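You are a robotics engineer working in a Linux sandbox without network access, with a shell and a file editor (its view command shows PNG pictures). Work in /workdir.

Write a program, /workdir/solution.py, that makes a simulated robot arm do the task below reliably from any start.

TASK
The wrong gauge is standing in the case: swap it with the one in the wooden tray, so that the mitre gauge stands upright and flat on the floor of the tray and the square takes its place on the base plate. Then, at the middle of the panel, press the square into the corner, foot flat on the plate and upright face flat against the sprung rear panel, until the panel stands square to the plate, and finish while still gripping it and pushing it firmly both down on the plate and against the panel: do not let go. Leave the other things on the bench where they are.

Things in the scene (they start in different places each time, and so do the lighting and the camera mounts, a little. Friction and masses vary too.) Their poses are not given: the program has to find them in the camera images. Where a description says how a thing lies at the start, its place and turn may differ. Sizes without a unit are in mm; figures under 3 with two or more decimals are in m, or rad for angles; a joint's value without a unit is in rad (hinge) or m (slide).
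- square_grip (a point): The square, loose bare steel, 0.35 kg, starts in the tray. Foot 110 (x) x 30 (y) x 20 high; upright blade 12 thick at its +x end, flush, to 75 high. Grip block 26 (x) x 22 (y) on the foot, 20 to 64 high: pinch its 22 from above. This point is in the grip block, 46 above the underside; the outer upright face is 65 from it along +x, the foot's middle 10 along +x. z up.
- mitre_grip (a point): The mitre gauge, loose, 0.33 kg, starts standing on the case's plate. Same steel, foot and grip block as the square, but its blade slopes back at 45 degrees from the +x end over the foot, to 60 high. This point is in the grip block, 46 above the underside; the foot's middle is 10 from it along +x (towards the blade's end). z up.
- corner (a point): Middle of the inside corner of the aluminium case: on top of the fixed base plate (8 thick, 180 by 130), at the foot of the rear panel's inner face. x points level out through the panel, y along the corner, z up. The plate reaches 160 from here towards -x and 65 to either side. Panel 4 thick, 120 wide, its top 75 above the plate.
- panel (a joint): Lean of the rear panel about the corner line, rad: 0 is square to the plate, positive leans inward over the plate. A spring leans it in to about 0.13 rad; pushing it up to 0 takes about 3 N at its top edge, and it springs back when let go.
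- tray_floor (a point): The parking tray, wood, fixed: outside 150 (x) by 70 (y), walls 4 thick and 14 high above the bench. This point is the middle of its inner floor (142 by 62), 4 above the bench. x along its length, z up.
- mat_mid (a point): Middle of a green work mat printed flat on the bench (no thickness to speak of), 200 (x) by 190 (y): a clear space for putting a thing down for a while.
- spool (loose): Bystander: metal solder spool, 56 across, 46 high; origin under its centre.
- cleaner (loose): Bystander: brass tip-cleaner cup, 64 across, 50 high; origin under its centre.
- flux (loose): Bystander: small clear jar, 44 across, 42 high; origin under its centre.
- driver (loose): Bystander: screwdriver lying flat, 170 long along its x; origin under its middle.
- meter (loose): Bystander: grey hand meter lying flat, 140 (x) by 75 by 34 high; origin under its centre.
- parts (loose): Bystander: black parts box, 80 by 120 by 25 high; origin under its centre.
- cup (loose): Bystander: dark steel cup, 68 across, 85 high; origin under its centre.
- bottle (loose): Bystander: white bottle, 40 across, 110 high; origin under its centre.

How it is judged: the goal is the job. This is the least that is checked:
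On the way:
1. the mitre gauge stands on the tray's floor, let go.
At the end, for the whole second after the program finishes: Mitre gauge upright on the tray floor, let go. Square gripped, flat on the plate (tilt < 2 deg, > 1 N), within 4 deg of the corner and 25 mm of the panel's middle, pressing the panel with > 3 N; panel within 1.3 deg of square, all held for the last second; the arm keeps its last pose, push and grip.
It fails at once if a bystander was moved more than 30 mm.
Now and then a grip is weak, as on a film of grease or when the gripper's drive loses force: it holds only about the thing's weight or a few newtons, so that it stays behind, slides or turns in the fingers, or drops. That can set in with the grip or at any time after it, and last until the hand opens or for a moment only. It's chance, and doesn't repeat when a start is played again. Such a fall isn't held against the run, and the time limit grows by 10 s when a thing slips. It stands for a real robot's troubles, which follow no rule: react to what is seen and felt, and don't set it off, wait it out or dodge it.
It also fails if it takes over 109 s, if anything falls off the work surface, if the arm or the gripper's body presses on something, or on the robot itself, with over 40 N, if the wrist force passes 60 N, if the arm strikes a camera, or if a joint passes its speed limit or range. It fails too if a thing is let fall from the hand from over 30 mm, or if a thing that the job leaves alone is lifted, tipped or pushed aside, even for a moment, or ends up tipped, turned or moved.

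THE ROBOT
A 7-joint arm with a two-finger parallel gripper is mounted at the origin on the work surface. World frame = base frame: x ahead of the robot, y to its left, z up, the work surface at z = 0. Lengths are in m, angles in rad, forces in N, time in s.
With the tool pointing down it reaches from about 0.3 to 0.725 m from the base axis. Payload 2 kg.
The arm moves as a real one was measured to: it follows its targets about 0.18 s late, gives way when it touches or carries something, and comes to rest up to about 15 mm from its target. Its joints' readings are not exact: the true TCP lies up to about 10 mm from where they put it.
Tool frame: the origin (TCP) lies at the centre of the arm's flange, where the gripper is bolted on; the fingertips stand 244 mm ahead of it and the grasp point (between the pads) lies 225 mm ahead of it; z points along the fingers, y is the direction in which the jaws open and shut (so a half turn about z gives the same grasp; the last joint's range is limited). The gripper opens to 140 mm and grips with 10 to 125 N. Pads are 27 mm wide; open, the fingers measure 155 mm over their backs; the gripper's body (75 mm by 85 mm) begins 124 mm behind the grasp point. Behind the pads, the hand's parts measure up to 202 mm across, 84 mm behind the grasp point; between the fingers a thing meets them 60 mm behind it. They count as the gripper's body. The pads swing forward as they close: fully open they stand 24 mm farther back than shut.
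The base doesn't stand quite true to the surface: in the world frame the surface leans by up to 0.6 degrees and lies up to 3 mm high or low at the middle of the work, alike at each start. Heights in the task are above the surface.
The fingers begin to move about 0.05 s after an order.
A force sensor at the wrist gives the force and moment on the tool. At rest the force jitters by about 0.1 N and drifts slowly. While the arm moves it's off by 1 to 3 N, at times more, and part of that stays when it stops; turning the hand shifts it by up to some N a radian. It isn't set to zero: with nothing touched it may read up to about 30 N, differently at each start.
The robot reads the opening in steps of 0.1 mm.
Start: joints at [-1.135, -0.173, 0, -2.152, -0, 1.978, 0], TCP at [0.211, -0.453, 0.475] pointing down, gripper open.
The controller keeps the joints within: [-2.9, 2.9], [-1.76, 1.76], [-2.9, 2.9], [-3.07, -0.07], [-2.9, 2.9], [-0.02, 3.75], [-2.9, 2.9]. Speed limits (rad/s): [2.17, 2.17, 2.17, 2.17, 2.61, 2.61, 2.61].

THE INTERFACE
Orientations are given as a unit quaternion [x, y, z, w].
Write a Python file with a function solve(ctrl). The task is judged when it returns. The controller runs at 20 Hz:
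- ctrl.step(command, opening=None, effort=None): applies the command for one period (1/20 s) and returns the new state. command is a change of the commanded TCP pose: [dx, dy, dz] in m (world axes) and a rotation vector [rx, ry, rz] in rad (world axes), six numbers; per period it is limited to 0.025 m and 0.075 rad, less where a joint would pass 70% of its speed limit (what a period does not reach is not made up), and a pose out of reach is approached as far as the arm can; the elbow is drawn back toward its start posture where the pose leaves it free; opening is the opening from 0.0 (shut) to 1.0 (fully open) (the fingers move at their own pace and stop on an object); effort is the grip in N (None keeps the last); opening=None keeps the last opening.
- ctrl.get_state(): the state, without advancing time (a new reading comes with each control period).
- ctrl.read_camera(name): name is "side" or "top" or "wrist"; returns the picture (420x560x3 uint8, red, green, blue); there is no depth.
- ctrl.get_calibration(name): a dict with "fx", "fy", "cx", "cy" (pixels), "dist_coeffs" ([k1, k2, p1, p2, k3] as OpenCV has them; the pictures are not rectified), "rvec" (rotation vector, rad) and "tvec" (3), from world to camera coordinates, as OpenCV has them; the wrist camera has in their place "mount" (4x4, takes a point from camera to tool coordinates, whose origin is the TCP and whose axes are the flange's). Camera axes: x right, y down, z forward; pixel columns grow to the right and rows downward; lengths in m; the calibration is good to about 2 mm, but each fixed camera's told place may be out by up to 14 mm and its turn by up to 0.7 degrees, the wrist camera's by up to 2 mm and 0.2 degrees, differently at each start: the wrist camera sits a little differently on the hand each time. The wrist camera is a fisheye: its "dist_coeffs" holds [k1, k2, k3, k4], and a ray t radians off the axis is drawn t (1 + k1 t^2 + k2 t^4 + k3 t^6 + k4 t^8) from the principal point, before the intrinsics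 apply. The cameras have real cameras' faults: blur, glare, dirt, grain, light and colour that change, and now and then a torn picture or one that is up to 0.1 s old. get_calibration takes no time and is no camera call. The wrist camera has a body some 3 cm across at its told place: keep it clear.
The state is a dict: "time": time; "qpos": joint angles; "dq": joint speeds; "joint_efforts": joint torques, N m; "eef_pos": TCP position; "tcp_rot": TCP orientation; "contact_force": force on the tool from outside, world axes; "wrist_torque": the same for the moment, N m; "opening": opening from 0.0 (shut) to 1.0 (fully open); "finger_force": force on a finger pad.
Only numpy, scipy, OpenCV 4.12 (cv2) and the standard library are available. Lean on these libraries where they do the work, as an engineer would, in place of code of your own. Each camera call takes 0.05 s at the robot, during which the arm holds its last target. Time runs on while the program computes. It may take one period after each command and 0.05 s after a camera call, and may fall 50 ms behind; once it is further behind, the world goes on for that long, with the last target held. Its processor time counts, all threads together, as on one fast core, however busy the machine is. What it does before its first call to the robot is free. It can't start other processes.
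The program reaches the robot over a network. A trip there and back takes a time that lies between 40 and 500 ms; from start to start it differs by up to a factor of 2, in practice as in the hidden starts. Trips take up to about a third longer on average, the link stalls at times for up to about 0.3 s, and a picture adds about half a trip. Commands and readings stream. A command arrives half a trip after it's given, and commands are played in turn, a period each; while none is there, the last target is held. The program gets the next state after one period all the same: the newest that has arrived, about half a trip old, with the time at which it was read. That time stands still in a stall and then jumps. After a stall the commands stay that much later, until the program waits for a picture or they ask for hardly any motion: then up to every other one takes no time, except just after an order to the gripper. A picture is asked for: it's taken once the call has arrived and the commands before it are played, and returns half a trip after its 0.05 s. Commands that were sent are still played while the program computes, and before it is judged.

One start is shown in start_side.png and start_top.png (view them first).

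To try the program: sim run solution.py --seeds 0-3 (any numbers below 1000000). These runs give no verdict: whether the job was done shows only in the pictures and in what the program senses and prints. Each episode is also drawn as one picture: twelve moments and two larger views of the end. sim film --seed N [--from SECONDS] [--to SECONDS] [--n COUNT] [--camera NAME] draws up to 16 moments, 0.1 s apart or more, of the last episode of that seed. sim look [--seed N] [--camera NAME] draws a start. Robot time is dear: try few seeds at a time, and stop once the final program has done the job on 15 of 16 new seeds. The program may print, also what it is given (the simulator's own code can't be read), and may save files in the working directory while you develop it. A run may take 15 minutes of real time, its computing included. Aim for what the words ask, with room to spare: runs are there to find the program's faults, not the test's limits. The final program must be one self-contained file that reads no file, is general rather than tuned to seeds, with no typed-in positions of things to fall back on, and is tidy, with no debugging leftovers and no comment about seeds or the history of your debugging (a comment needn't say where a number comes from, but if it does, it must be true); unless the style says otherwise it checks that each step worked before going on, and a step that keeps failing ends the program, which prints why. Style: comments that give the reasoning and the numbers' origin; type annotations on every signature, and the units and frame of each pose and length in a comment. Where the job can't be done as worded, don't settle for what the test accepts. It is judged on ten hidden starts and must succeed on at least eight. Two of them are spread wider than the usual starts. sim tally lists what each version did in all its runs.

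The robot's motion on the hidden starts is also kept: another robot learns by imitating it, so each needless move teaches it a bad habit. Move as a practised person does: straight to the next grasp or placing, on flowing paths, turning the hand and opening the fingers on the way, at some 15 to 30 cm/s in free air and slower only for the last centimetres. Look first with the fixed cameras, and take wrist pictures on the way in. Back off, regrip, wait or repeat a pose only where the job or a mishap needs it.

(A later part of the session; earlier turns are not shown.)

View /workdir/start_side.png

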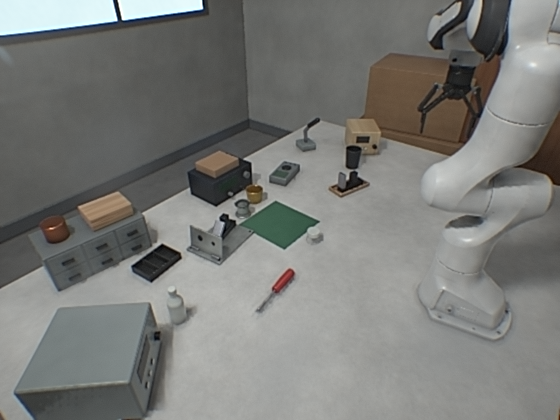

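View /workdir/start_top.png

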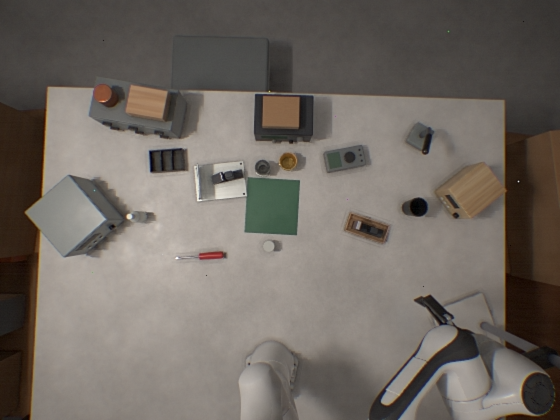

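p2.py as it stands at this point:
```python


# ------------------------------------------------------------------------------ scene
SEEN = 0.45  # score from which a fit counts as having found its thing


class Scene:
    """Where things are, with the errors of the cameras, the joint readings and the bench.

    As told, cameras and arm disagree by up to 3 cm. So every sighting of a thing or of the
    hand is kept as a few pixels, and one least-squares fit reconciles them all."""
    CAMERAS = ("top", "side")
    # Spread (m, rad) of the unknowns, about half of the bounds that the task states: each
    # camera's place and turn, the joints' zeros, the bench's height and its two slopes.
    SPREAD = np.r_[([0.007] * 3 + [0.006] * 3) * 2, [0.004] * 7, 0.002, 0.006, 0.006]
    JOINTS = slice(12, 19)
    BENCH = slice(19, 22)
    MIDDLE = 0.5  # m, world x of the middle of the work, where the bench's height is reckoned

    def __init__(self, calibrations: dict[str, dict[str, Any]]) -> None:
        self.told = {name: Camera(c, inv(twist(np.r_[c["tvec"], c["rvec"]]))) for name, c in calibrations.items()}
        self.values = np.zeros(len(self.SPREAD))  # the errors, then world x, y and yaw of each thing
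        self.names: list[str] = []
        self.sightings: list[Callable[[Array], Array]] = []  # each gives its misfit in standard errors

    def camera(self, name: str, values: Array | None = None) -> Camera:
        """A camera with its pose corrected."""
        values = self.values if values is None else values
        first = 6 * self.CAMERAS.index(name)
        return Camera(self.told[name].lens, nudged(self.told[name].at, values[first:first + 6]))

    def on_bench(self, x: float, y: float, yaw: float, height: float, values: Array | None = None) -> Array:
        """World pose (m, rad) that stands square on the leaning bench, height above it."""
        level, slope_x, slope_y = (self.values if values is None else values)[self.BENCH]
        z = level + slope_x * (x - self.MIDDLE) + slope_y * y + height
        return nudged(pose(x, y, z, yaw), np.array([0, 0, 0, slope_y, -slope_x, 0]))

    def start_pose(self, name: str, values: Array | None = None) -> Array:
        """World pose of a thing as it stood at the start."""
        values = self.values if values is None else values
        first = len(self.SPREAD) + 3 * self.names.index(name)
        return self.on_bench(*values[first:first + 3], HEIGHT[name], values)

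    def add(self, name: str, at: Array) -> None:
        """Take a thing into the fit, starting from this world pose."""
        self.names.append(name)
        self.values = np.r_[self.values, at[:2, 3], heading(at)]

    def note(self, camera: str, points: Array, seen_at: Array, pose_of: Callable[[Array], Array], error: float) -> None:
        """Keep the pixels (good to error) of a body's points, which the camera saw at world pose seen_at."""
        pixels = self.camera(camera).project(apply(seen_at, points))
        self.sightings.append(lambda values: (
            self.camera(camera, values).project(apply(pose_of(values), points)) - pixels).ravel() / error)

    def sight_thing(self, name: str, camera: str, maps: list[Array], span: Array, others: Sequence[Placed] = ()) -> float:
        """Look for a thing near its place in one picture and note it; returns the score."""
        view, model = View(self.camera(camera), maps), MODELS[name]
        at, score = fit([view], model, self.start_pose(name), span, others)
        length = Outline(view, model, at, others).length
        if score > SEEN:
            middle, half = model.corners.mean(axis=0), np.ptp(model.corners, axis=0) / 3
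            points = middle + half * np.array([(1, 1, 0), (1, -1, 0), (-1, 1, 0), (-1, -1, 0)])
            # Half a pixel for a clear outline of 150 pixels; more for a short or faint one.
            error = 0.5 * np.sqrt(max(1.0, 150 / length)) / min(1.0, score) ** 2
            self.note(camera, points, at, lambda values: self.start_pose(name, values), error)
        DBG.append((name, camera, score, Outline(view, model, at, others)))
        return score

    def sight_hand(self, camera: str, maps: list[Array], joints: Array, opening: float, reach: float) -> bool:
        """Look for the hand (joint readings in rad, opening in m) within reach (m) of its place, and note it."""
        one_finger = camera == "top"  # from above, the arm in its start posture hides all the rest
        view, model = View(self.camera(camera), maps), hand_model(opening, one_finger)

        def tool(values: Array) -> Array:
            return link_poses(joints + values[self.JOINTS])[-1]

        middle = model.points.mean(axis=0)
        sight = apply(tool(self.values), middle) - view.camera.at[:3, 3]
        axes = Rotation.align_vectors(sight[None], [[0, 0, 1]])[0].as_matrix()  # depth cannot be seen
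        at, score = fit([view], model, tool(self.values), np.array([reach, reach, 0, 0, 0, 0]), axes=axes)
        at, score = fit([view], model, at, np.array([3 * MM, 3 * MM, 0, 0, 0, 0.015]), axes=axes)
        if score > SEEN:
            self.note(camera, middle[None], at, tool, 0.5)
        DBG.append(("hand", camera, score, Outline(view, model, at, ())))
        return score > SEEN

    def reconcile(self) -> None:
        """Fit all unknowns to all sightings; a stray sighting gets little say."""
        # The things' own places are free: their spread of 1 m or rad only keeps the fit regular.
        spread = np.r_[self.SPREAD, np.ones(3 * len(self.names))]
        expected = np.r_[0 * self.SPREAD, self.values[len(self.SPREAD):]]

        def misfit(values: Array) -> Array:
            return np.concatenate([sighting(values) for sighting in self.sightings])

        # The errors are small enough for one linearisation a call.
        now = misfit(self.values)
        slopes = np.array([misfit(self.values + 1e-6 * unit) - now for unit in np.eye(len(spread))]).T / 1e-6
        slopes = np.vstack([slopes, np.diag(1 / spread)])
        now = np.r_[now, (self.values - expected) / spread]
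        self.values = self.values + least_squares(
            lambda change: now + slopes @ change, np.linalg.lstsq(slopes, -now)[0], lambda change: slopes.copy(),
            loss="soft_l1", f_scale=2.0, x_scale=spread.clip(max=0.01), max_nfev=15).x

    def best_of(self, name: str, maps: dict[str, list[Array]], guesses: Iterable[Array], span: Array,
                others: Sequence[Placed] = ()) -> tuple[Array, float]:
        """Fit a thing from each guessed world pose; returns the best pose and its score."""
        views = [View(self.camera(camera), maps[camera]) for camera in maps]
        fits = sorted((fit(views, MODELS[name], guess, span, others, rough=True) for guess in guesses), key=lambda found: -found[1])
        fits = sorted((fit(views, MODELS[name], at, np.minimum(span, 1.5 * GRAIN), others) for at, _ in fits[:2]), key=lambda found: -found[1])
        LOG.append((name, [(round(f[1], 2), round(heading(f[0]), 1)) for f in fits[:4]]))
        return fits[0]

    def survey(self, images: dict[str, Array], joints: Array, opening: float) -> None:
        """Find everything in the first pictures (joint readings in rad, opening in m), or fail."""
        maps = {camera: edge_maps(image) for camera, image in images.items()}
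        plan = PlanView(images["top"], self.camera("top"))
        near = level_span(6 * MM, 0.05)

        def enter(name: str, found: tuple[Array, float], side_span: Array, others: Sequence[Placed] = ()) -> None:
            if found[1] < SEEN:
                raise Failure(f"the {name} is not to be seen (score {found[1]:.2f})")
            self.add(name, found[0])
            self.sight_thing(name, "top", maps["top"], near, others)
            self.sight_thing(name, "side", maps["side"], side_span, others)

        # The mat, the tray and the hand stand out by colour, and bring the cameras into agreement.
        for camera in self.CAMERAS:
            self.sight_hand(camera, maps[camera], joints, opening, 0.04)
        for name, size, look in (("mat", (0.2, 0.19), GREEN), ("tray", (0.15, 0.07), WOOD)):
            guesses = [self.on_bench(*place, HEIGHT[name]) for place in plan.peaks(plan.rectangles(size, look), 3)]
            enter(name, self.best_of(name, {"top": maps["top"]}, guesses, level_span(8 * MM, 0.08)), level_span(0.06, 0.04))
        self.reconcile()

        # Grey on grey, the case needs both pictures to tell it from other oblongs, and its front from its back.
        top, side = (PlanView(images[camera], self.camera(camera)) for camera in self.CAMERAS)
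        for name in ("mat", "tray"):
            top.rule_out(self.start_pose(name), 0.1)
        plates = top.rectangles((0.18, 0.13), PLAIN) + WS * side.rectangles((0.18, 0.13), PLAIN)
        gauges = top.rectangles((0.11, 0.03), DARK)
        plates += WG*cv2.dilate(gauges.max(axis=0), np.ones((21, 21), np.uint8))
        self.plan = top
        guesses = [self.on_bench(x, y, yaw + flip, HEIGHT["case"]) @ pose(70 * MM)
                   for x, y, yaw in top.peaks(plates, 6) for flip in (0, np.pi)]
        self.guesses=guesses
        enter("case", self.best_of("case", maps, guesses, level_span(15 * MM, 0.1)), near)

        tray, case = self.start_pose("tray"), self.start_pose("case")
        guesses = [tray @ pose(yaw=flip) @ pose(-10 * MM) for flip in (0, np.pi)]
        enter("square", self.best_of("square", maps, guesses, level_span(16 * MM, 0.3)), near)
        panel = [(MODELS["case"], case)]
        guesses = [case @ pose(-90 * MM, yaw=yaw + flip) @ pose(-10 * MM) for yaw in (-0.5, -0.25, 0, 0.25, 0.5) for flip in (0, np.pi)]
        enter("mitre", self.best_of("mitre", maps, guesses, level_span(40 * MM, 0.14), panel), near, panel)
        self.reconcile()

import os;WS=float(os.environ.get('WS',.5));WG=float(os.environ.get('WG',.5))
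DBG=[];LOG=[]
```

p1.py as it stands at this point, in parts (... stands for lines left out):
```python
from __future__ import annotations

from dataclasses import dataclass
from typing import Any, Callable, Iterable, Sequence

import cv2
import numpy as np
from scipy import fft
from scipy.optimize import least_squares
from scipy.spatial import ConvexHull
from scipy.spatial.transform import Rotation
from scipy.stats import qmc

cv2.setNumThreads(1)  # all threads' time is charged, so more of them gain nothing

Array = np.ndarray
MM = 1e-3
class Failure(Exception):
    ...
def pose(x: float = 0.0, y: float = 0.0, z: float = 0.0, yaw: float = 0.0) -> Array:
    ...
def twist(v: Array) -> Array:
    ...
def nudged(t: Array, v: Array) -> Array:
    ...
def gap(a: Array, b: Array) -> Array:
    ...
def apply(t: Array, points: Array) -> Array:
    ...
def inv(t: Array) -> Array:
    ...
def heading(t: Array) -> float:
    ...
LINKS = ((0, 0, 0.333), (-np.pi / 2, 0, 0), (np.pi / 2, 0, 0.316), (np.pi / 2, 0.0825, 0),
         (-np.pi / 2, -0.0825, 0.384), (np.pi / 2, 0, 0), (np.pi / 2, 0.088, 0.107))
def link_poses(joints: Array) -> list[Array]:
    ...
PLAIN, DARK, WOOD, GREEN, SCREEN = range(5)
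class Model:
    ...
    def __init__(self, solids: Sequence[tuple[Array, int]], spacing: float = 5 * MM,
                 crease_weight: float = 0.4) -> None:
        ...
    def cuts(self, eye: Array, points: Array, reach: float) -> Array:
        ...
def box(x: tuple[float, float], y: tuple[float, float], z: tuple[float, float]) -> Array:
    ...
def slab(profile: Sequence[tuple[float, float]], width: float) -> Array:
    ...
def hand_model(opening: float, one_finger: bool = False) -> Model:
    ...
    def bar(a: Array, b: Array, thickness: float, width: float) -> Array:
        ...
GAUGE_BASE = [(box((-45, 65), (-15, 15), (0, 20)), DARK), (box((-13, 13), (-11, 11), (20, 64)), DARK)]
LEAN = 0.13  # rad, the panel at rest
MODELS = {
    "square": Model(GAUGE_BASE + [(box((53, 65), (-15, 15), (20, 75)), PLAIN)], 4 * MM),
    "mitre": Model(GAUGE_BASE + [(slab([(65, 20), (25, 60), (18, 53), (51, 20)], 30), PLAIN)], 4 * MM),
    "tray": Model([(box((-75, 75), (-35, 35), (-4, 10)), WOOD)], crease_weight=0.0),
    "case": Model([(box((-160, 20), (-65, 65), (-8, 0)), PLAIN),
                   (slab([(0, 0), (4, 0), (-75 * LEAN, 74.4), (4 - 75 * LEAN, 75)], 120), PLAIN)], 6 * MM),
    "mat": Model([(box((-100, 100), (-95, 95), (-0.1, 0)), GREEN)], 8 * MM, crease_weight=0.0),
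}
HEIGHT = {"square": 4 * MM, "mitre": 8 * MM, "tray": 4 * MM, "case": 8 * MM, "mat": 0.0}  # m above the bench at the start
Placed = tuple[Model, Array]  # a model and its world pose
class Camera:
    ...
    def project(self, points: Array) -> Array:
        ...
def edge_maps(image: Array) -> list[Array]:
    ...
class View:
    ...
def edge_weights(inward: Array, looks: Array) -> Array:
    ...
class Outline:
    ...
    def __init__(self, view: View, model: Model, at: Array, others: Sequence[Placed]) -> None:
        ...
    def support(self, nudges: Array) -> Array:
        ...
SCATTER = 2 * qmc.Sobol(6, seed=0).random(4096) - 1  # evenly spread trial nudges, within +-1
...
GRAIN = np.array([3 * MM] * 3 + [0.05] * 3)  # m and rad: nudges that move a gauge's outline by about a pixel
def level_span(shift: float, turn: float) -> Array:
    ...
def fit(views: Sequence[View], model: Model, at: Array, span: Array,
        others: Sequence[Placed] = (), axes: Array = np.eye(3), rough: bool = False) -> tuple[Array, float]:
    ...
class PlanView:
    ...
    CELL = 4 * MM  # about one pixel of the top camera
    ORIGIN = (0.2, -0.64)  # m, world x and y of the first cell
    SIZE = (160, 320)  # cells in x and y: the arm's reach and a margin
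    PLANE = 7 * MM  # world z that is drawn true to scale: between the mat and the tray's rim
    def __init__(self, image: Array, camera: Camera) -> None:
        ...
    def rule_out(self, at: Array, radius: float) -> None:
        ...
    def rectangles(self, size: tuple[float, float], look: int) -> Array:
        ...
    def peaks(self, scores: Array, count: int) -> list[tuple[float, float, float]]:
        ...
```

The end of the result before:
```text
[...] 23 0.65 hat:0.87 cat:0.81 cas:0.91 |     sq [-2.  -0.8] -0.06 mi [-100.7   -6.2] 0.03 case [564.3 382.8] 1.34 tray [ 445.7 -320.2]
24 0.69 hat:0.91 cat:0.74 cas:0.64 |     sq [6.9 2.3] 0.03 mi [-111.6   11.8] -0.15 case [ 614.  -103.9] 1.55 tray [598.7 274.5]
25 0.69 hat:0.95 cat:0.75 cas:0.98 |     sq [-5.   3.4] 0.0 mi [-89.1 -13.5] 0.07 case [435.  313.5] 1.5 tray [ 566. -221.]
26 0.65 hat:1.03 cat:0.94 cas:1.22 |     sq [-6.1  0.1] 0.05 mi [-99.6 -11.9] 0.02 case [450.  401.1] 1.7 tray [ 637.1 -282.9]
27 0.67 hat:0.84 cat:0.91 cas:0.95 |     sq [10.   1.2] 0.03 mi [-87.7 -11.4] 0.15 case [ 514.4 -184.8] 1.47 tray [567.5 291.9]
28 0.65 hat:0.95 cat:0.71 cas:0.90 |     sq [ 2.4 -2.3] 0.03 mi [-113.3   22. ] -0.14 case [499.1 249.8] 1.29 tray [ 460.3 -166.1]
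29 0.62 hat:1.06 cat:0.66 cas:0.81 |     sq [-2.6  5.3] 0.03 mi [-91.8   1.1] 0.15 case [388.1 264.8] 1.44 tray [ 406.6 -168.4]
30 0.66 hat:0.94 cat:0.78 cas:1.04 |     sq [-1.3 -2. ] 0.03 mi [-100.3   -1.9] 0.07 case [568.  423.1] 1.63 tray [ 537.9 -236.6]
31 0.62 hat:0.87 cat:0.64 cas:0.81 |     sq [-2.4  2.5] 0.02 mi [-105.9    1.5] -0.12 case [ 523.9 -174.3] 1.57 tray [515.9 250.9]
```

```bash
cd /workdir; sed -i 's/+ WS \* side/+ 0.7 * side/; s/WG\*cv2/0.7 * cv2/; /^import os;WS/d; /self.guesses=guesses/d; s/top.peaks(plates, 6)/top.peaks(plates, 5)/' p2.py; sed -i "/   rank/d" t3.py
cat > p3.py <<'E'


# -------------------------------------------------------------------------------- arm
PERIOD = 0.05  # s
FULL_OPENING = 0.140  # m
# The hand frame, in the tool frame: at the grasp point, z up the fingers, y along the jaws.
HAND = np.array([[-1.0, 0, 0, 0], [0, 1, 0, 0], [0, 0, -1, 0.225], [0, 0, 0, 1]])
SPEED, ACCELERATION, TURN_RATE = 0.28, 0.7, 0.9  # m/s, m/s^2 and rad/s in free air


def flowing(poses: Sequence[Array], radius: float = 0.05, end_speed: float = 0.0, start_speed: float = 0.0) -> list[Array]:
    """Hand poses, one a period, along legs between world poses, the corners rounded over radius (m).

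    The move begins and ends at the given speeds (m/s)."""
    offsets = np.array([gap(poses[0], p) for p in poses])
    # Turns count as length, so that one speed limit covers both.
    scale = np.r_[1, 1, 1, [SPEED / TURN_RATE] * 3]
    legs = np.diff(offsets, axis=0)
    lengths = np.linalg.norm(legs[:, :3], axis=1) + 1e-9
    line = [offsets[:1]]
    share = np.linspace(0, 1, 20)[:, None]
    for i in range(1, len(legs)):
        before = legs[i - 1] * min(radius / lengths[i - 1], 1.0 if i == 1 else 0.5)
        after = legs[i] * min(radius / lengths[i], 1.0 if i == len(legs) - 1 else 0.5)
        line.append(offsets[i] - (1 - share) ** 2 * before + share ** 2 * after)
    line = np.vstack(line + [offsets[-1:]])
    steps = np.diff(line, axis=0) * scale
    run = np.r_[0, np.cumsum(np.maximum(*np.linalg.norm(steps.reshape(-1, 2, 3), axis=2).T))]
    if run[-1] < 0.5 * MM:
        return [poses[-1]]
    grid, cell = np.linspace(0, run[-1], 150, retstep=True)
    line = make_interp_spline(*(lambda keep: (run[keep], line[keep]))(np.r_[True, np.diff(run) > 1e-9]), k=1)(grid)
    bend = np.linalg.norm(np.gradient(np.gradient(uniform_filter1d(line[:, :3], 5, axis=0, mode="nearest"), cell, axis=0), cell, axis=0), axis=1)
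    bend[:5] = bend[-5:] = 0
    limit = np.minimum(SPEED, np.sqrt(1.5 * ACCELERATION / (bend + 1e-9)))
    limit[0], limit[-1] = start_speed, end_speed
    speed = np.sqrt(np.min(limit[None] ** 2 + 2 * ACCELERATION * np.abs(grid[:, None] - grid), axis=1))
    clock = np.r_[0, np.cumsum(2 * cell / (speed[1:] + speed[:-1]))]
    ticks = np.linspace(0, clock[-1], int(np.ceil(clock[-1] / PERIOD)) + 1)[1:]
    return [nudged(poses[0], offset) for offset in make_interp_spline(clock, line, k=1)(ticks)]


class Arm:
    """Leads the hand along wanted poses, making up for the arm's lag, friction and sag."""
    LAG = 0.15  # s, a little under the arm's 0.18, so that it never overshoots
    GAIN = 0.11  # share of the error taken into the trim each period; more would ring, given the link's delay

    def __init__(self, ctrl: Any) -> None:
        self.ctrl = ctrl
        self.state = ctrl.get_state()
        self.joint_zeros = np.zeros(7)  # rad, what the readings lack
        self.sent = self.wanted = self.hand()  # world poses of the hand frame
        self.recent = deque([self.wanted] * 10, maxlen=10)  # the readings answer to one of these
        self.trim = np.zeros(6)  # m and rad, world axes
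        self.lead = np.zeros(6)
        self.tare = np.zeros(6)
        self.wrenches = deque([self.raw_wrench()], maxlen=4)

    def hand(self) -> Array:
        """World pose of the hand frame, by the newest reading."""
        return link_poses(self.state["qpos"] + self.joint_zeros)[-1] @ HAND

    def opening(self) -> float:
        """Gap between the pads, m."""
        return self.state["opening"] * FULL_OPENING

    def set_joint_zeros(self, zeros: Array) -> None:
        """Take better joint zeros (rad) into use without moving."""
        before, self.joint_zeros = self.hand(), zeros.copy()
        change = gap(before, self.hand())
        self.sent, self.wanted = nudged(self.sent, change), nudged(self.wanted, change)
        self.recent = deque([nudged(p, change) for p in self.recent], maxlen=self.recent.maxlen)

    def raw_wrench(self) -> Array:
        """Force (N) and moment (N m) at the flange as read, world axes."""
        return np.r_[self.state["contact_force"], self.state["wrist_torque"]]

    def wrench(self) -> Array:
        """Force (N) and moment (N m) at the flange since the last tare, lightly smoothed; world axes."""
        return np.mean(list(self.wrenches)[-2:], axis=0) - self.tare

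    def set_tare(self) -> None:
        """Take the present load as zero."""
        self.tare = np.mean(self.wrenches, axis=0)

    def error(self) -> Array:
        """From the hand to where it is wanted: m and rad, world axes."""
        return gap(self.hand(), self.wanted)

    def step(self, wanted: Array, opening: float | None = None, effort: float | None = None,
             trimmed: Array = np.ones(6), give: Array = np.zeros(6)) -> None:
        """One period towards a world hand pose. opening in m, effort in N.

        trimmed: how far each world axis is corrected; an axis in contact must not be.
        give: an offset (m, rad) that the arm will yield again under a planned load."""
        self.lead += 0.5 * (gap(self.wanted, wanted) * self.LAG / PERIOD - self.lead)
        target = nudged(wanted, self.trim + self.lead + give)
        command = gap(self.sent @ inv(HAND), target @ inv(HAND))
        command /= max(1.0, np.linalg.norm(command[:3]) / 0.022, np.linalg.norm(command[3:]) / 0.065)
        self.sent = nudged(self.sent @ inv(HAND), command) @ HAND
        self.wanted = wanted
        self.recent.append(wanted)
        last = self.state["time"]
        self.state = self.ctrl.step(command, None if opening is None else opening / FULL_OPENING, effort)
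        if self.state["time"] > last:  # in a stall the same reading comes again
            self.wrenches.append(self.raw_wrench())
            # The delay varies, so only the distance from the recent stretch of path counts as error.
            hand, (a, b) = self.hand(), (self.recent[0], self.recent[-3])
            first, stretch = gap(hand, a), gap(a, b)
            weights = np.r_[1, 1, 1, [0.1] * 3]
            along = -(first * weights) @ stretch / ((stretch * weights) @ stretch + 1e-12)
            pair = np.clip(along, 0, 1) * (len(self.recent) - 3)
            index = min(int(pair), len(self.recent) - 4)
            error = (1 - pair + index) * gap(hand, self.recent[index]) + (pair - index) * gap(hand, self.recent[index + 1])
            self.trim += self.GAIN * trimmed * error.clip(-0.02, 0.02)
            self.trim = self.trim.clip(-TRIM_LIMIT, TRIM_LIMIT)
        TRACE.append((self.state, self.hand(), wanted, self.sent, self.trim.copy(), self.tare.copy(), PHASE[0]))

    def picture(self, camera: str) -> Array:
        """A picture from a fixed camera; the arm has caught up by the time it arrives."""
        image = self.ctrl.read_camera(camera)
        self.state = self.ctrl.get_state()
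        self.recent.extend([self.wanted] * self.recent.maxlen)
        PICS.append((camera, self.state, image))
        return image


TRIM_LIMIT = np.array([0.025] * 3 + [0.08] * 3)
TRACE=[];PICS=[];PHASE=['']
E
cat > p4.py <<'E'


GRIP_HEIGHT = 47 * MM
def solve(ctrl):
    try: run(ctrl)
    finally:
        import pickle
        pickle.dump((TRACE,PICS,{n:ctrl.get_calibration(n) for n in ('top','side','wrist')}),open('data/last.pkl','wb'))
def run(ctrl):
    arm=Arm(ctrl); scene=Scene({n:ctrl.get_calibration(n) for n in Scene.CAMERAS})
    scene.survey({n:arm.picture(n) for n in Scene.CAMERAS},arm.state['qpos'],arm.opening())
    arm.set_joint_zeros(scene.values[Scene.JOINTS])
    up=lambda t,z: nudged(t,np.array([0,0,z,0,0,0]))
    def at_z(t,z): t=t.copy(); t[2,3]=z; return t
    def say(x): PHASE[0]=x; print('%.2f'%arm.state['time'],x,(arm.error()*1000).round(1),arm.wrench().round(2),round(arm.opening()*1000,1),round(arm.state['finger_force'],1))
    def go(poses,opening=None,**k):
        for p in flowing([arm.wanted]+poses,**k): arm.step(p,opening)
    def pick(get,dx,via):
        say('approach')
        g=get()@pose(dx,0,GRIP_HEIGHT)
        go(via+[up(g,.11),up(g,.06)],0.07)
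        say('hover')
        im=arm.picture('side'); scene.sight_hand('side',edge_maps(im),arm.state['qpos'],arm.opening(),.02); scene.reconcile(); print('  score',DBG[-1][2])
        h=arm.hand(); arm.set_joint_zeros(scene.values[Scene.JOINTS]); g2=get()@pose(dx,0,GRIP_HEIGHT); print('  shift',((gap(g,g2)-gap(h,arm.hand()))*1000).round(1)); g=g2
        say('descend')
        go([up(g,.03),g])
        for i in range(4): arm.step(g)
        arm.set_tare();say('close')
        for i in range(14): arm.step(g,0,80,trimmed=np.zeros(6))
        say('closed'); arm.picture('wrist')
        return inv(arm.hand())@get()
    def place(goal,held,z,release=True):
        say('carry')
        t=goal@inv(held); z+=GRIP_HEIGHT
        go([at_z(arm.wanted,z),at_z(t,z),up(t,.01)],end_speed=.025)
        say('lower'); p=arm.wanted; arm.set_tare()
        for i in range(40):
            p=up(p,-.025*PERIOD); arm.step(p,trimmed=np.array([1,1,0,1,1,1]))
            if i==3: arm.set_tare()
            if i>3 and arm.wrench()[2]>3: break
        say('touch'); print('  dz',(gap(t,arm.hand())*1000).round(1))
        p=at_z(p,arm.hand()[2,3]-.001)
        if release:
            for i in range(10): arm.step(p,.07,trimmed=np.zeros(6))
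            say('released')
        return arm.hand()@held
    held=pick(lambda:scene.start_pose('square'),0,[])
    m=scene.start_pose('mat'); parked=place(scene.on_bench(m[0,3],m[1,3],heading(scene.start_pose('case')),0)@pose(-.01),held,.07)
    held=pick(lambda:scene.start_pose('mitre'),-.004,[up(arm.wanted,.11)])
    tr=scene.start_pose('tray')
    if tr[:3,0]@scene.start_pose('mitre')[:3,0]<0: tr=tr@pose(yaw=np.pi)
    place(tr@pose(-.01),held,.115)
    held=pick(lambda:parked,0,[up(arm.wanted,.11)])
    case=scene.start_pose('case')
    place(case@pose(-.065-.022),held,.115,False)
    say('slide'); p=arm.wanted; x=case[:3,0]
    for i in range(90):
        f=-arm.wrench()[:3]@x
        if f>11: break
        p=nudged(p,np.r_[x*.0008,0,0,0]); arm.step(p,trimmed=np.array([0,0,0,1,1,1]))
    say('pressdown')
    for i in range(40):
        p=up(p,-.0005 if arm.wrench()[2]<10 else 0); arm.step(p,trimmed=np.array([0,0,0,1,1,1]))
    say('hold')
    for i in range(20): arm.step(p,trimmed=np.zeros(6))
    say('end'); arm.picture('wrist');arm.picture('side')
E
sed -i 's/^from dataclasses/from collections import deque\nfrom dataclasses/; s/^from scipy.optimize/from scipy.interpolate import make_interp_spline\nfrom scipy.ndimage import uniform_filter1d\nfrom scipy.optimize/' p1.py
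cat p1.py p2.py p3.py p4.py > dev.py; sim run dev.py --seeds 10; cp data/last.pkl data/r10.pkl
```

```text
seed 10: ran (34.32 s, 0.78 s of it while the program computed)
  peaks (forces smoothed over 0.04 s; joint_speed as a share of its limit): {'wrist_N': 44.46, 'joint_speed': 0.39}
  printed:
    0.60 approach [ 0. -0. -0.  0. -0.  0.] [ 3.72 19.3  11.25 -0.27  0.46 -0.71] 140.0 0.0
    3.01 hover [  3.3  -2.7 -41.3 -12.6  12.8   5. ] [ 5.81 20.36 13.17 -0.14  0.25 -0.68] 70.0 0.0
      score 0.9799706743168236
      shift [-2.4 -3.1 -0.3  1.1  3.1 -2.2]
    3.41 descend [  0.6  11.   18.4 -15.2 -10.5  30.7] [ 5.81 20.36 13.17 -0.14  0.25 -0.68] 70.0 0.0
    4.27 close [-0.8  6.5 -3.5 -3.  -7.1 18.6] [-0.41  0.36 -0.98 -0.    0.01 -0.01] 70.0 0.0
    4.80 closed [-5.4 -0.8 -4.  11.  -0.5  1. ] [-0.77 -0.19 -1.96  0.11  0.21  0.06] 19.5 80.3
    5.54 carry [-4.9 -1.1 -4.  18.  -5.1 -2.7] [-0.77 -0.19 -1.96  0.11  0.21  0.06] 19.5 80.3
    7.56 lower [  7.1  -4.7 -43.6  -8.1   5.3 -12.3] [ 0.19  1.98 -2.02  0.51 -0.27  0.13] 19.5 79.8
    8.60 touch [  2.2  11.3 -16.4   7.4  12.4  32.4] [-2.37 -3.44  3.77 -0.42  0.89  0.17] 19.5 80.9
      dz [ -2.2 -11.3   0.1  -7.4 -12.4 -32.4]
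    9.11 released [-12.4   2.8 -10.4  15.2  12.4   8.7] [ 0.35 -2.03  3.37 -0.21 -0.04  0.02] 64.8 0.0
    9.11 approach [-12.4   2.8 -10.4  15.2  12.4   8.7] [ 0.35 -2.03  3.37 -0.21 -0.04  0.02] 64.8 0.0
    10.69 hover [ 24.1  -8.6 -35.7 -20.9 -11.1 -42.1] [-0.15 -0.6   3.9  -0.15 -0.13  0.07] 70.0 0.0
      score 0.657696594323947
      shift [ 0.2  2.8 -0.1  0.3 -1.2  0.8]
    11.12 descend [  9.2   0.3  36.4 -24.3 -33.8  10.6] [-0.15 -0.6   3.9  -0.15 -0.13  0.07] 70.0 0.0
    11.96 close [ -1.2   0.5  -0.6 -25.7 -17.4   9.1] [ 0.32 -0.16 -0.83  0.01 -0.02 -0.  ] 70.0 0.0
    12.71 closed [ -5.8  -4.   13.1  -6.8   2.3 -14.9] [-0.03  0.73 -1.08  0.37  0.1  -0.08] 24.8 80.8
    13.18 carry [ -5.9  -4.   13.   -2.7   3.4 -16.9] [-0.03  0.73 -1.08  0.37  0.1  -0.08] 24.8 80.8
    16.19 lower [  1.4   7.3 -53.5 -12.1   5.9 -37.4] [ 0.44 -2.   -3.02 -0.46  0.41 -0.28] 24.8 80.4
    16.40 touch [-11.3  -6.9   5.  -16.8  -7.8 -51.8] [-10.74   1.22  20.54   0.38   3.86   0.09] 24.9 87.0
      dz [11.3  6.9 -1.3 16.8  7.8 51.8]
    16.93 released [-19.3 -13.1  -0.9 -13.3   4.2 -25.6] [-1.07  0.84  5.14  0.18  0.08 -0.  ] 69.3 0.0
    16.93 approach [-19.3 -13.1  -0.9 -13.3   4.2 -25.6] [-1.07  0.84  5.14  0.18  0.08 -0.  ] 69.3 0.0
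    19.13 hover [ 11.1  -9.3 -32.5   8.1 -19.6  -3.5] [-1.44  3.53  6.71  0.64 -0.13  0.15] 70.0 0.0
      score 1.1109956104082994
      shift [ 0.5 -0.5  0.2 -0.2 -0.8 -0.6]
    19.51 descend [ 9.8 -4.6  9.7 18.7 -5.2 30.8] [-1.44  3.53  6.71  0.64 -0.13  0.15] 70.0 0.0
    20.41 close [ 0.9  2.2 -4.8  8.2  7.6 41.6] [-0.17 -0.52 -0.97 -0.   -0.    0.01] 70.0 0.0
    21.09 closed [-1.8  4.9  0.5  8.5  3.6 17.1] [-0.13  0.49 -1.77  0.33 -0.04 -0.02] 18.9 79.7
    21.55 carry [-1.8  4.9  0.6 10.7  3.5 15.8] [-0.13  0.49 -1.77  0.33 -0.04 -0.02] 18.9 79.9
    23.35 lower [  7.4 -20.7 -25.9 -37.2 -25.8 -23.2] [ 0.13  1.01 -1.44  0.17 -0.09 -0.06] 18.9 79.4
    24.64 touch [ -3.4  -7.8 -31.  -15.7  -9.    8.5] [-1.97  7.78  3.62  3.31  0.79  0.19] 19.0 85.9
      dz [ 3.4  7.8  8.5 15.7  9.  -8.5]
    24.64 slide [ -3.4  -7.8 -31.  -15.7  -9.    8.5] [-1.97  7.78  3.62  3.31  0.79  0.19] 19.0 85.9
    29.14 pressdown [ 10.2  61.6 -31.4   9.5 -12.2  -0.6] [ -2.14 -10.03   4.62  -2.88   0.76   0.05] 19.0 86.5
    31.13 hold [  8.2  59.4 -40.5  -3.3   2.9  -1.1] [ -7.6  -12.15  14.19  -4.18   2.62   0.02] 19.0 87.7
    32.13 end [  8.2  59.3 -40.6  -3.6   3.9  -1.1] [ -7.56 -12.22  14.01  -4.14   2.6    0.02] 19.0 87.7
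seed 10 drawn, picture: /workdir/pics/film_37_10.png
1 run
```

```bash
cd /workdir; cat > tr.py <<'E'
import pickle,sys,numpy as np
from p1 import *
np.set_printoptions(precision=1,suppress=True,linewidth=220,formatter={'float':lambda x:'%6.1f'%x})
T,P,C=pickle.load(open(sys.argv[1],'rb'))
a,b=float(sys.argv[2]),float(sys.argv[3]); st=int(sys.argv[4]) if len(sys.argv)>4 else 1
for s,h,w,sent,trim,tare,ph in T[::st]:
    if a<=s['time']<=b:
        W=np.r_[s['contact_force'],s['wrist_torque']]-tare
        print('%.2f'%s['time'],ph[:5].ljust(5),w[:3,3]*1e3,'e',gap(h,w)*1e3,'tr',trim*1e3,'F',W[:3],'M',W[3:]*100,'%.1f %.0f'%(s['opening']*140,s['finger_force']))
E
python tr.py data/r10.pkl 0 9.2 2
```

View /workdir/pics/film_37_10.png

```text
1.27 appro [ 212.7 -451.0  247.6] e [   1.4    0.4   -0.4   -0.0   -0.0   -0.8] tr [   0.0    0.0   -0.0    0.0   -0.0    0.0] F [   3.8   19.2   10.8] M [ -26.9   46.7  -71.3] 140.0 0
1.34 appro [ 218.6 -449.2  246.1] e [   7.3    2.2   -1.9   -0.1   -0.0   -4.3] tr [   0.0    0.0   -0.0    0.0    0.0    0.0] F [   4.0   19.4   11.2] M [ -27.0   46.7  -71.2] 140.0 0
1.46 appro [ 231.5 -445.2  242.7] e [  20.2    6.2   -5.3   -0.5   -0.1  -11.8] tr [  -0.0    0.0   -0.0    0.0    0.0    0.0] F [   3.8   19.3   11.1] M [ -26.1   45.9  -71.7] 140.0 0
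1.52 appro [ 250.9 -439.3  237.6] e [  39.5   12.2  -10.4   -1.0   -0.2  -23.3] tr [  -0.0   -0.0   -0.0    0.0    0.0   -0.0] F [   3.6   19.0   10.7] M [ -30.7   48.9  -70.6] 130.1 0
1.65 appro [ 275.9 -431.5  231.1] e [  62.1   18.7  -16.8   -1.5   -1.2  -40.9] tr [  -0.3   -0.2   -0.0    0.1   -0.1   -0.6] F [   2.6   19.1   10.8] M [ -32.4   55.2  -71.4] 98.9 0
1.75 appro [ 301.8 -423.6  224.3] e [  80.1   22.9  -22.7   -2.6   -3.9  -54.0] tr [  -1.1   -0.7   -0.1    0.1   -0.7   -1.6] F [   1.5   19.0   12.0] M [ -34.0   67.7  -70.3] 73.9 0
1.87 appro [ 327.7 -415.6  217.5] e [  85.0   22.9  -25.1   -0.9   -7.6  -60.3] tr [  -2.3   -1.7   -0.4    0.3   -2.1   -3.0] F [   1.9   18.9   11.7] M [ -34.4   64.8  -69.8] 70.0 0
1.97 appro [ 353.6 -407.6  210.8] e [  83.1   20.7  -24.1    2.7   -9.9  -64.2] tr [  -3.0   -2.9   -0.8    1.3   -4.1   -5.6] F [   2.1   20.3   11.6] M [ -31.5   53.2  -70.9] 70.0 0
2.06 appro [ 379.4 -399.6  204.0] e [  80.3   17.2  -21.9    4.1  -10.9  -68.5] tr [  -3.0   -4.4   -1.1    2.7   -6.3   -9.7] F [   4.9   20.2   10.6] M [ -22.8   37.5  -69.8] 70.0 0
2.17 appro [ 405.3 -391.6  197.2] e [  74.5   12.7  -18.7    3.2   -9.7  -68.2] tr [  -2.7   -6.4   -1.1    4.0   -8.5  -14.1] F [   4.8   19.9   10.9] M [ -18.6   34.6  -68.4] 70.0 0
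2.22 appro [ 431.2 -383.6  190.5] e [  87.1   15.9  -21.4    1.8   -8.2  -75.0] tr [  -2.4   -7.6   -1.0    4.4   -9.3  -16.3] F [   5.1   18.6   10.7] M [ -19.3   36.8  -69.1] 70.0 0
2.36 appro [ 457.1 -375.6  183.7] e [  78.7   12.9  -18.2   -2.3   -1.5  -63.7] tr [  -1.9   -9.9   -0.7    4.8  -10.1  -20.6] F [   3.7   18.8   11.0] M [ -21.7   43.7  -69.1] 70.0 0
2.46 appro [ 483.0 -367.6  176.9] e [  81.1   14.1  -18.9   -6.8    4.6  -57.9] tr [  -1.3  -12.1   -0.3    4.0   -9.4  -23.7] F [   3.2   19.3   11.3] M [ -25.1   47.6  -68.3] 70.0 0
2.56 appro [ 508.0 -359.9  168.1] e [  81.8   15.1  -21.7  -11.7   10.4  -52.0] tr [  -0.7  -14.2   -0.0    2.1   -7.4  -25.2] F [   3.2   18.6   12.5] M [ -23.4   44.9  -69.0] 70.0 0
2.66 appro [ 525.7 -354.5  152.8] e [  75.4   14.2  -30.9  -14.3   12.7  -43.9] tr [  -0.1  -16.1    0.2   -0.5   -4.7  -25.7] F [   3.6   19.8    9.5] M [ -25.3   46.1  -69.3] 70.0 0
2.76 appro [ 534.4 -351.8  134.3] e [  59.5   10.6  -43.4  -14.9   13.4  -30.9] tr [   0.8  -17.6    0.3   -3.5   -1.8  -25.6] F [   3.4   19.9    9.4] M [ -24.1   46.2  -68.9] 70.0 0
2.81 appro [ 536.6 -351.1  120.6] e [  48.9    8.4  -54.0  -14.2   14.2  -23.2] tr [   1.9  -18.8    0.2   -6.5    1.3  -25.0] F [   3.5   20.6   10.5] M [ -23.0   46.8  -69.1] 70.0 0
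2.96 appro [ 536.9 -351.0  114.3] e [  12.5   -0.2  -47.6  -12.1   14.3    0.1] tr [   2.5  -19.7   -1.0   -9.1    4.6  -23.8] F [   5.6   20.2   13.7] M [ -16.5   28.1  -68.0] 70.0 0
3.52 desce [ 538.8 -350.8  112.9] e [  -0.5   13.5   14.8  -11.3   -6.3   32.7] tr [   2.3  -18.7   -0.6  -11.7    5.3  -20.7] F [   3.6   19.1   11.0] M [ -24.8   38.2  -67.1] 70.0 0
3.60 desce [ 538.3 -351.5  106.3] e [  -2.1   13.0    6.5   -9.3   -3.4   31.5] tr [   2.0  -15.7    2.5  -13.9    4.3  -16.3] F [   3.7   19.4   11.2] M [ -22.5   36.5  -67.5] 70.0 0
3.72 desce [ 537.5 -352.5   92.9] e [  -4.0   11.3   -8.0   -7.7   -0.9   28.9] tr [   1.3  -12.9    4.2  -15.7    3.8  -11.9] F [   4.0   19.1   11.4] M [ -19.5   37.6  -67.1] 70.0 0
3.82 desce [ 536.8 -353.5   74.4] e [  -4.9   10.1  -26.5   -7.1   -0.0   27.6] tr [   0.6  -10.2    4.9  -17.5    3.4   -7.5] F [   4.0   19.2   11.2] M [ -18.1   37.4  -66.7] 70.0 0
3.92 desce [ 536.5 -353.8   61.0] e [  -4.8   10.2  -39.7   -5.8   -0.9   27.6] tr [  -0.1   -7.5    6.7  -19.0    2.7   -3.1] F [   3.6   19.2   11.8] M [ -20.3   36.8  -67.4] 70.0 0
4.02 desce [ 536.5 -353.9   54.3] e [  -4.1   10.3  -43.6   -4.2   -2.5   27.4] tr [  -0.7   -4.7    7.7  -20.2    1.8    1.3] F [   3.5   19.1   13.0] M [ -21.2   37.8  -66.7] 70.0 0
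4.12 desce [ 536.5 -353.9   53.4] e [  -3.1    9.9  -31.9   -1.5   -2.7   25.0] tr [  -1.2   -2.3    7.1  -20.8    1.0    5.7] F [   4.7   19.6   11.8] M [ -21.8   38.0  -66.9] 70.0 0
4.22 desce [ 536.5 -353.9   53.4] e [  -1.4    7.8  -10.9   -2.0   -5.7   20.5] tr [  -1.6   -0.4    5.1  -21.1   -0.1   10.1] F [   3.5   20.0   10.3] M [ -21.9   39.6  -67.4] 70.0 0
4.30 close [ 536.5 -353.9   53.4] e [  -0.5    5.5    1.3   -3.7   -8.1   17.2] tr [  -1.7    0.3    4.7  -21.5   -0.9   12.1] F [  -1.0   -0.0   -1.0] M [   1.0   -0.0    0.0] 70.0 0
4.37 close [ 536.5 -353.9   53.4] e [  -0.3    3.4    7.2   -4.6   -9.4   14.4] tr [  -1.7    0.3    4.7  -21.5   -0.9   12.1] F [  -0.6   -0.6   -2.7] M [   2.6   -1.8    0.7] 70.0 0
4.52 close [ 536.5 -353.9   53.4] e [  -2.9    0.8    5.2   -0.5   -6.8    7.9] tr [  -1.7    0.3    4.7  -21.5   -0.9   12.1] F [  -1.2   -0.7    0.2] M [   4.3   -1.8    0.4] 70.0 0
4.62 close [ 536.5 -353.9   53.4] e [  -5.2    0.3    0.3    5.1   -2.0    4.4] tr [  -1.7    0.3    4.7  -21.5   -0.9   12.1] F [   0.3   -0.9    0.1] M [   2.3   -6.0    0.1] 62.1 0
4.71 close [ 536.5 -353.9   53.4] e [  -5.7   -0.4   -2.5    8.6   -0.4    2.1] tr [  -1.7    0.3    4.7  -21.5   -0.9   12.1] F [  -0.1   -0.6   -0.1] M [   5.4   -4.6    0.4] 39.3 0
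4.79 close [ 536.5 -353.9   53.4] e [  -5.4   -0.8   -3.8   10.7   -0.6    1.0] tr [  -1.7    0.3    4.7  -21.5   -0.9   12.1] F [  -0.7   -0.2   -2.1] M [  12.5   29.1    7.6] 19.8 66
4.80 close [ 536.5 -353.9   53.4] e [  -5.4   -0.8   -4.0   11.0   -0.5    1.0] tr [  -1.7    0.3    4.7  -21.5   -0.9   12.1] F [  -0.8   -0.2   -1.9] M [   8.9   12.4    3.7] 19.5 80
5.54 carry [ 536.5 -353.9   55.0] e [  -4.9   -1.1   -2.4   18.0   -5.1   -2.7] tr [  -1.7    0.3    4.7  -21.5   -0.9   12.1] F [   1.0    0.0    0.7] M [  49.6  -55.3  -10.5] 19.5 80
5.71 carry [ 536.5 -353.9   61.2] e [  -5.0   -1.1    3.8   18.7   -5.5   -3.1] tr [  -2.2    0.2    4.5  -19.4   -1.5   11.8] F [   1.3    0.1    1.0] M [  53.1  -57.9  -10.9] 19.5 80
5.78 carry [ 536.5 -353.5   75.0] e [  -5.0   -0.7   17.5   18.8   -5.5   -3.6] tr [  -3.3   -0.1    4.0  -15.3   -2.7   11.1] F [   1.2    0.2    1.0] M [  53.7  -58.6  -10.4] 19.5 80
5.88 carry [ 536.5 -348.4   94.4] e [  -5.0    4.4   36.9   18.6   -5.4  -10.2] tr [  -4.4   -0.3    3.1  -11.1   -3.9   10.4] F [   1.1    0.7   -0.4] M [  66.4  -59.6  -11.4] 19.5 80
6.00 carry [ 536.6 -335.5  109.2] e [  -5.0   17.4   51.0   19.1   -5.2  -27.0] tr [  -5.6   -0.5    2.2   -6.8   -5.1    9.6] F [  -0.0    0.4   -4.6] M [  12.8  -13.2   -1.1] 19.5 80
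6.11 carry [ 536.7 -314.3  116.3] e [  -2.8   40.1   53.5   19.8   -7.9  -51.8] tr [  -6.4   -0.5    1.5   -2.4   -6.7    9.3] F [  -0.3   -1.2   -6.8] M [  -1.1  -12.6    0.1] 19.5 80
6.18 carry [ 536.9 -286.8  117.0] e [   0.1   68.0   44.5   19.3  -11.5  -84.8] tr [  -6.5   -0.3    0.9    2.0   -9.1    9.5] F [  -1.2   -2.6   -7.4] M [ -18.5   -1.4    0.5] 19.5 80
6.31 carry [ 537.0 -259.1  117.0] e [   1.8   89.5   16.8   16.5  -11.5 -116.0] tr [  -6.3   -0.2   -0.2    6.4  -12.0    9.5] F [  -0.3   -3.7   -5.1] M [ -38.3    4.5    2.2] 19.5 80
6.38 carry [ 537.2 -231.3  117.0] e [   0.1  106.1    0.5   15.1   -6.2 -138.7] tr [  -6.3   -0.5   -2.3   10.8  -13.7    9.4] F [  -0.2   -4.3   -2.1] M [ -52.1   -1.4    1.4] 19.5 80
6.51 carry [ 537.4 -203.5  117.0] e [  -2.7   98.1  -10.7   10.4   -2.9 -137.3] tr [  -6.9   -0.9   -4.6   14.7  -14.5    8.4] F [   0.6   -2.5   -1.4] M [ -29.6   -8.5    2.5] 19.5 80
6.61 carry [ 537.5 -175.7  117.0] e [  -2.4   87.2   -5.9    0.1  -10.8 -141.7] tr [  -7.5   -1.5   -6.3   16.4  -16.8    4.4] F [  -1.1   -0.0   -3.0] M [   9.0  -11.5    2.4] 19.5 80
6.71 carry [ 537.7 -147.9  117.0] e [  -1.5   78.3    3.0   -8.4  -16.8 -145.6] tr [  -8.0   -2.5   -6.1   16.1  -20.5   -0.0] F [   1.2   -0.4   -3.8] M [  16.0  -16.8    4.7] 19.5 80
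6.81 carry [ 537.8 -120.1  117.0] e [   0.1   74.7   10.5  -14.3  -19.8 -147.2] tr [  -8.2   -3.7   -4.1   14.3  -24.9   -4.4] F [  -0.0    0.4   -4.1] M [  15.3  -17.9    4.7] 19.5 80
6.90 carry [ 538.0  -92.4  117.0] e [   2.0   78.2   14.7  -18.0  -20.4 -150.1] tr [  -8.0   -5.0   -1.2   11.7  -29.3   -8.8] F [  -0.9   -0.5   -4.3] M [   1.5  -17.9    6.6] 19.5 80
7.00 carry [ 538.2  -64.6  117.0] e [   3.8   81.1   17.1  -19.8  -19.2 -147.1] tr [  -7.4   -6.1    2.5    8.7  -33.7  -13.2] F [  -0.3   -0.1   -4.9] M [  -7.3  -17.8    7.9] 19.5 80
7.09 carry [ 538.3  -38.0  115.1] e [   5.1   84.4   16.0  -19.9  -16.8 -144.9] tr [  -6.5   -7.0    6.4    5.5  -38.1  -17.6] F [  -0.9   -0.3   -5.0] M [  -8.3  -17.9    9.5] 19.5 80
7.21 carry [ 538.4  -19.2  105.8] e [   6.1   72.2    5.8  -17.1  -13.2 -122.9] tr [  -5.3   -7.7   10.2    2.6  -41.7  -22.0] F [   0.1   -1.9   -5.3] M [  -2.8  -21.1   10.3] 19.5 80
7.31 carry [ 538.5   -8.4   89.2] e [   6.7   55.4  -13.1  -13.8   -9.6  -96.9] tr [  -3.9   -7.4   13.5    0.1  -44.3  -26.4] F [   0.4   -1.1   -4.4] M [   1.7  -20.9   11.6] 19.5 80
7.39 carry [ 538.5   -5.4   73.3] e [   6.9   35.4  -31.8  -10.8   -6.0  -67.3] tr [  -2.4   -5.9   15.8   -2.1  -46.1  -30.8] F [  -0.4    0.0   -4.0] M [   8.9  -19.8   12.8] 19.5 80
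7.51 carry [ 538.5   -5.1   64.1] e [   7.0    5.4  -43.0   -8.0    1.1  -25.9] tr [  -0.9   -5.6   15.0   -3.8  -46.4  -34.8] F [   0.1    1.9   -1.8] M [  42.5  -21.1   12.8] 19.5 80
7.60 lower [ 538.5   -5.1   60.6] e [   7.6  -10.9  -41.8   -8.7    9.0   -2.6] tr [   0.7   -8.2   13.6   -5.7  -44.8  -35.3] F [   0.4    1.0    1.5] M [  21.2   -0.1    2.0] 19.5 80
7.71 lower [ 538.5   -5.1   58.1] e [   9.8  -17.2  -29.7  -11.3   16.4   14.2] tr [   2.7  -12.0   13.6   -8.0  -41.6  -32.7] F [  -0.5    0.4    0.2] M [  20.1    8.2    1.2] 19.5 80
7.81 lower [ 538.5   -5.1   55.6] e [  11.9  -12.2  -15.2  -11.8   15.5   21.5] tr [   5.2  -15.1   13.6  -10.6  -38.0  -28.5] F [  -0.1   -1.1   -2.7] M [ -29.8    7.4    1.5] 19.5 80
7.92 lower [ 538.5   -5.1   53.1] e [  12.8   -3.4   -5.5  -10.8   10.7   32.8] tr [   8.0  -16.4   13.6  -13.1  -35.4  -24.1] F [  -0.0   -3.7   -2.8] M [ -49.1    2.8    1.4] 19.5 80
8.01 lower [ 538.5   -5.1   50.6] e [  12.8    2.4   -4.5   -9.0    9.6   40.7] tr [  10.8  -16.1   13.6  -15.2  -33.2  -19.7] F [  -0.2   -2.9   -3.0] M [ -47.0   -2.6    2.1] 19.5 80
8.09 lower [ 538.5   -5.1   48.1] e [  12.5    6.1   -7.0   -6.6   10.2   44.8] tr [  13.6  -15.0   13.6  -16.8  -31.1  -15.3] F [  -0.1   -1.8   -1.7] M [ -42.3    0.1    2.2] 19.5 80
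8.20 lower [ 538.5   -5.1   45.6] e [  11.0    9.6  -10.5   -2.8   12.7   46.7] tr [  16.1  -13.0   13.6  -17.6  -28.4  -10.9] F [  -0.4   -1.8   -1.3] M [ -39.4    0.0    2.2] 19.5 80
8.28 lower [ 538.5   -5.1   43.1] e [   9.7   11.4  -13.6    0.0   14.6   46.2] tr [  18.3  -10.6   13.6  -17.7  -25.2   -6.5] F [  -0.2   -2.2   -1.3] M [ -38.6    1.9    1.9] 19.5 80
8.40 lower [ 538.5   -5.1   40.6] e [   7.0   12.7  -15.6    3.8   15.8   42.6] tr [  19.9   -7.8   13.6  -16.9  -21.8   -2.1] F [  -0.3   -2.2   -1.2] M [ -37.8   -0.1    1.5] 19.5 80
8.46 lower [ 538.5   -5.1   38.1] e [   5.7   12.6  -17.1    5.0   15.2   40.1] tr [  21.2   -5.0   13.6  -15.8  -18.4    2.3] F [   0.1   -2.3   -1.5] M [ -37.1   -0.0    2.7] 19.5 80
8.60 lower [ 538.5   -5.1   35.6] e [   2.2   11.3  -16.4    7.4   12.4   32.4] tr [  21.9   -2.4   13.6  -14.4  -15.5    6.7] F [  -5.1   -4.2    9.1] M [ -48.4  179.5   31.6] 19.5 81
8.72 touch [ 538.5   -5.1   50.9] e [   0.4   10.2   -1.6    9.5    9.9   27.9] tr [  21.9   -2.4   13.6  -14.4  -15.5    6.7] F [  -1.2   -2.9    1.3] M [ -58.6   25.1    5.6] 19.5 80
8.82 touch [ 538.5   -5.1   50.9] e [  -1.7    9.3   -1.4   11.8    9.1   23.0] tr [  21.9   -2.4   13.6  -14.4  -15.5    6.7] F [  -4.5   -4.8    7.0] M [ -80.8  150.7   21.6] 19.5 81
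8.91 touch [ 538.5   -5.1   50.9] e [  -2.3    9.0   -1.7   13.8    5.7   20.3] tr [  21.9   -2.4   13.6  -14.4  -15.5    6.7] F [  -4.4   -5.3    6.6] M [-103.0  123.1   15.8] 19.5 81
8.99 touch [ 538.5   -5.1   50.9] e [  -5.1    7.1   -2.5   13.9    7.4   16.6] tr [  21.9   -2.4   13.6  -14.4  -15.5    6.7] F [  -0.8   -1.7    0.9] M [ -22.3    1.1    0.1] 35.6 0
9.11 touch [ 538.5   -5.1   50.9] e [ -12.4    2.8  -10.4   15.2   12.4    8.7] tr [  21.9   -2.4   13.6  -14.4  -15.5    6.7] F [   0.9   -1.7    3.6] M [ -19.5   -8.1    1.4] 64.8 0
```

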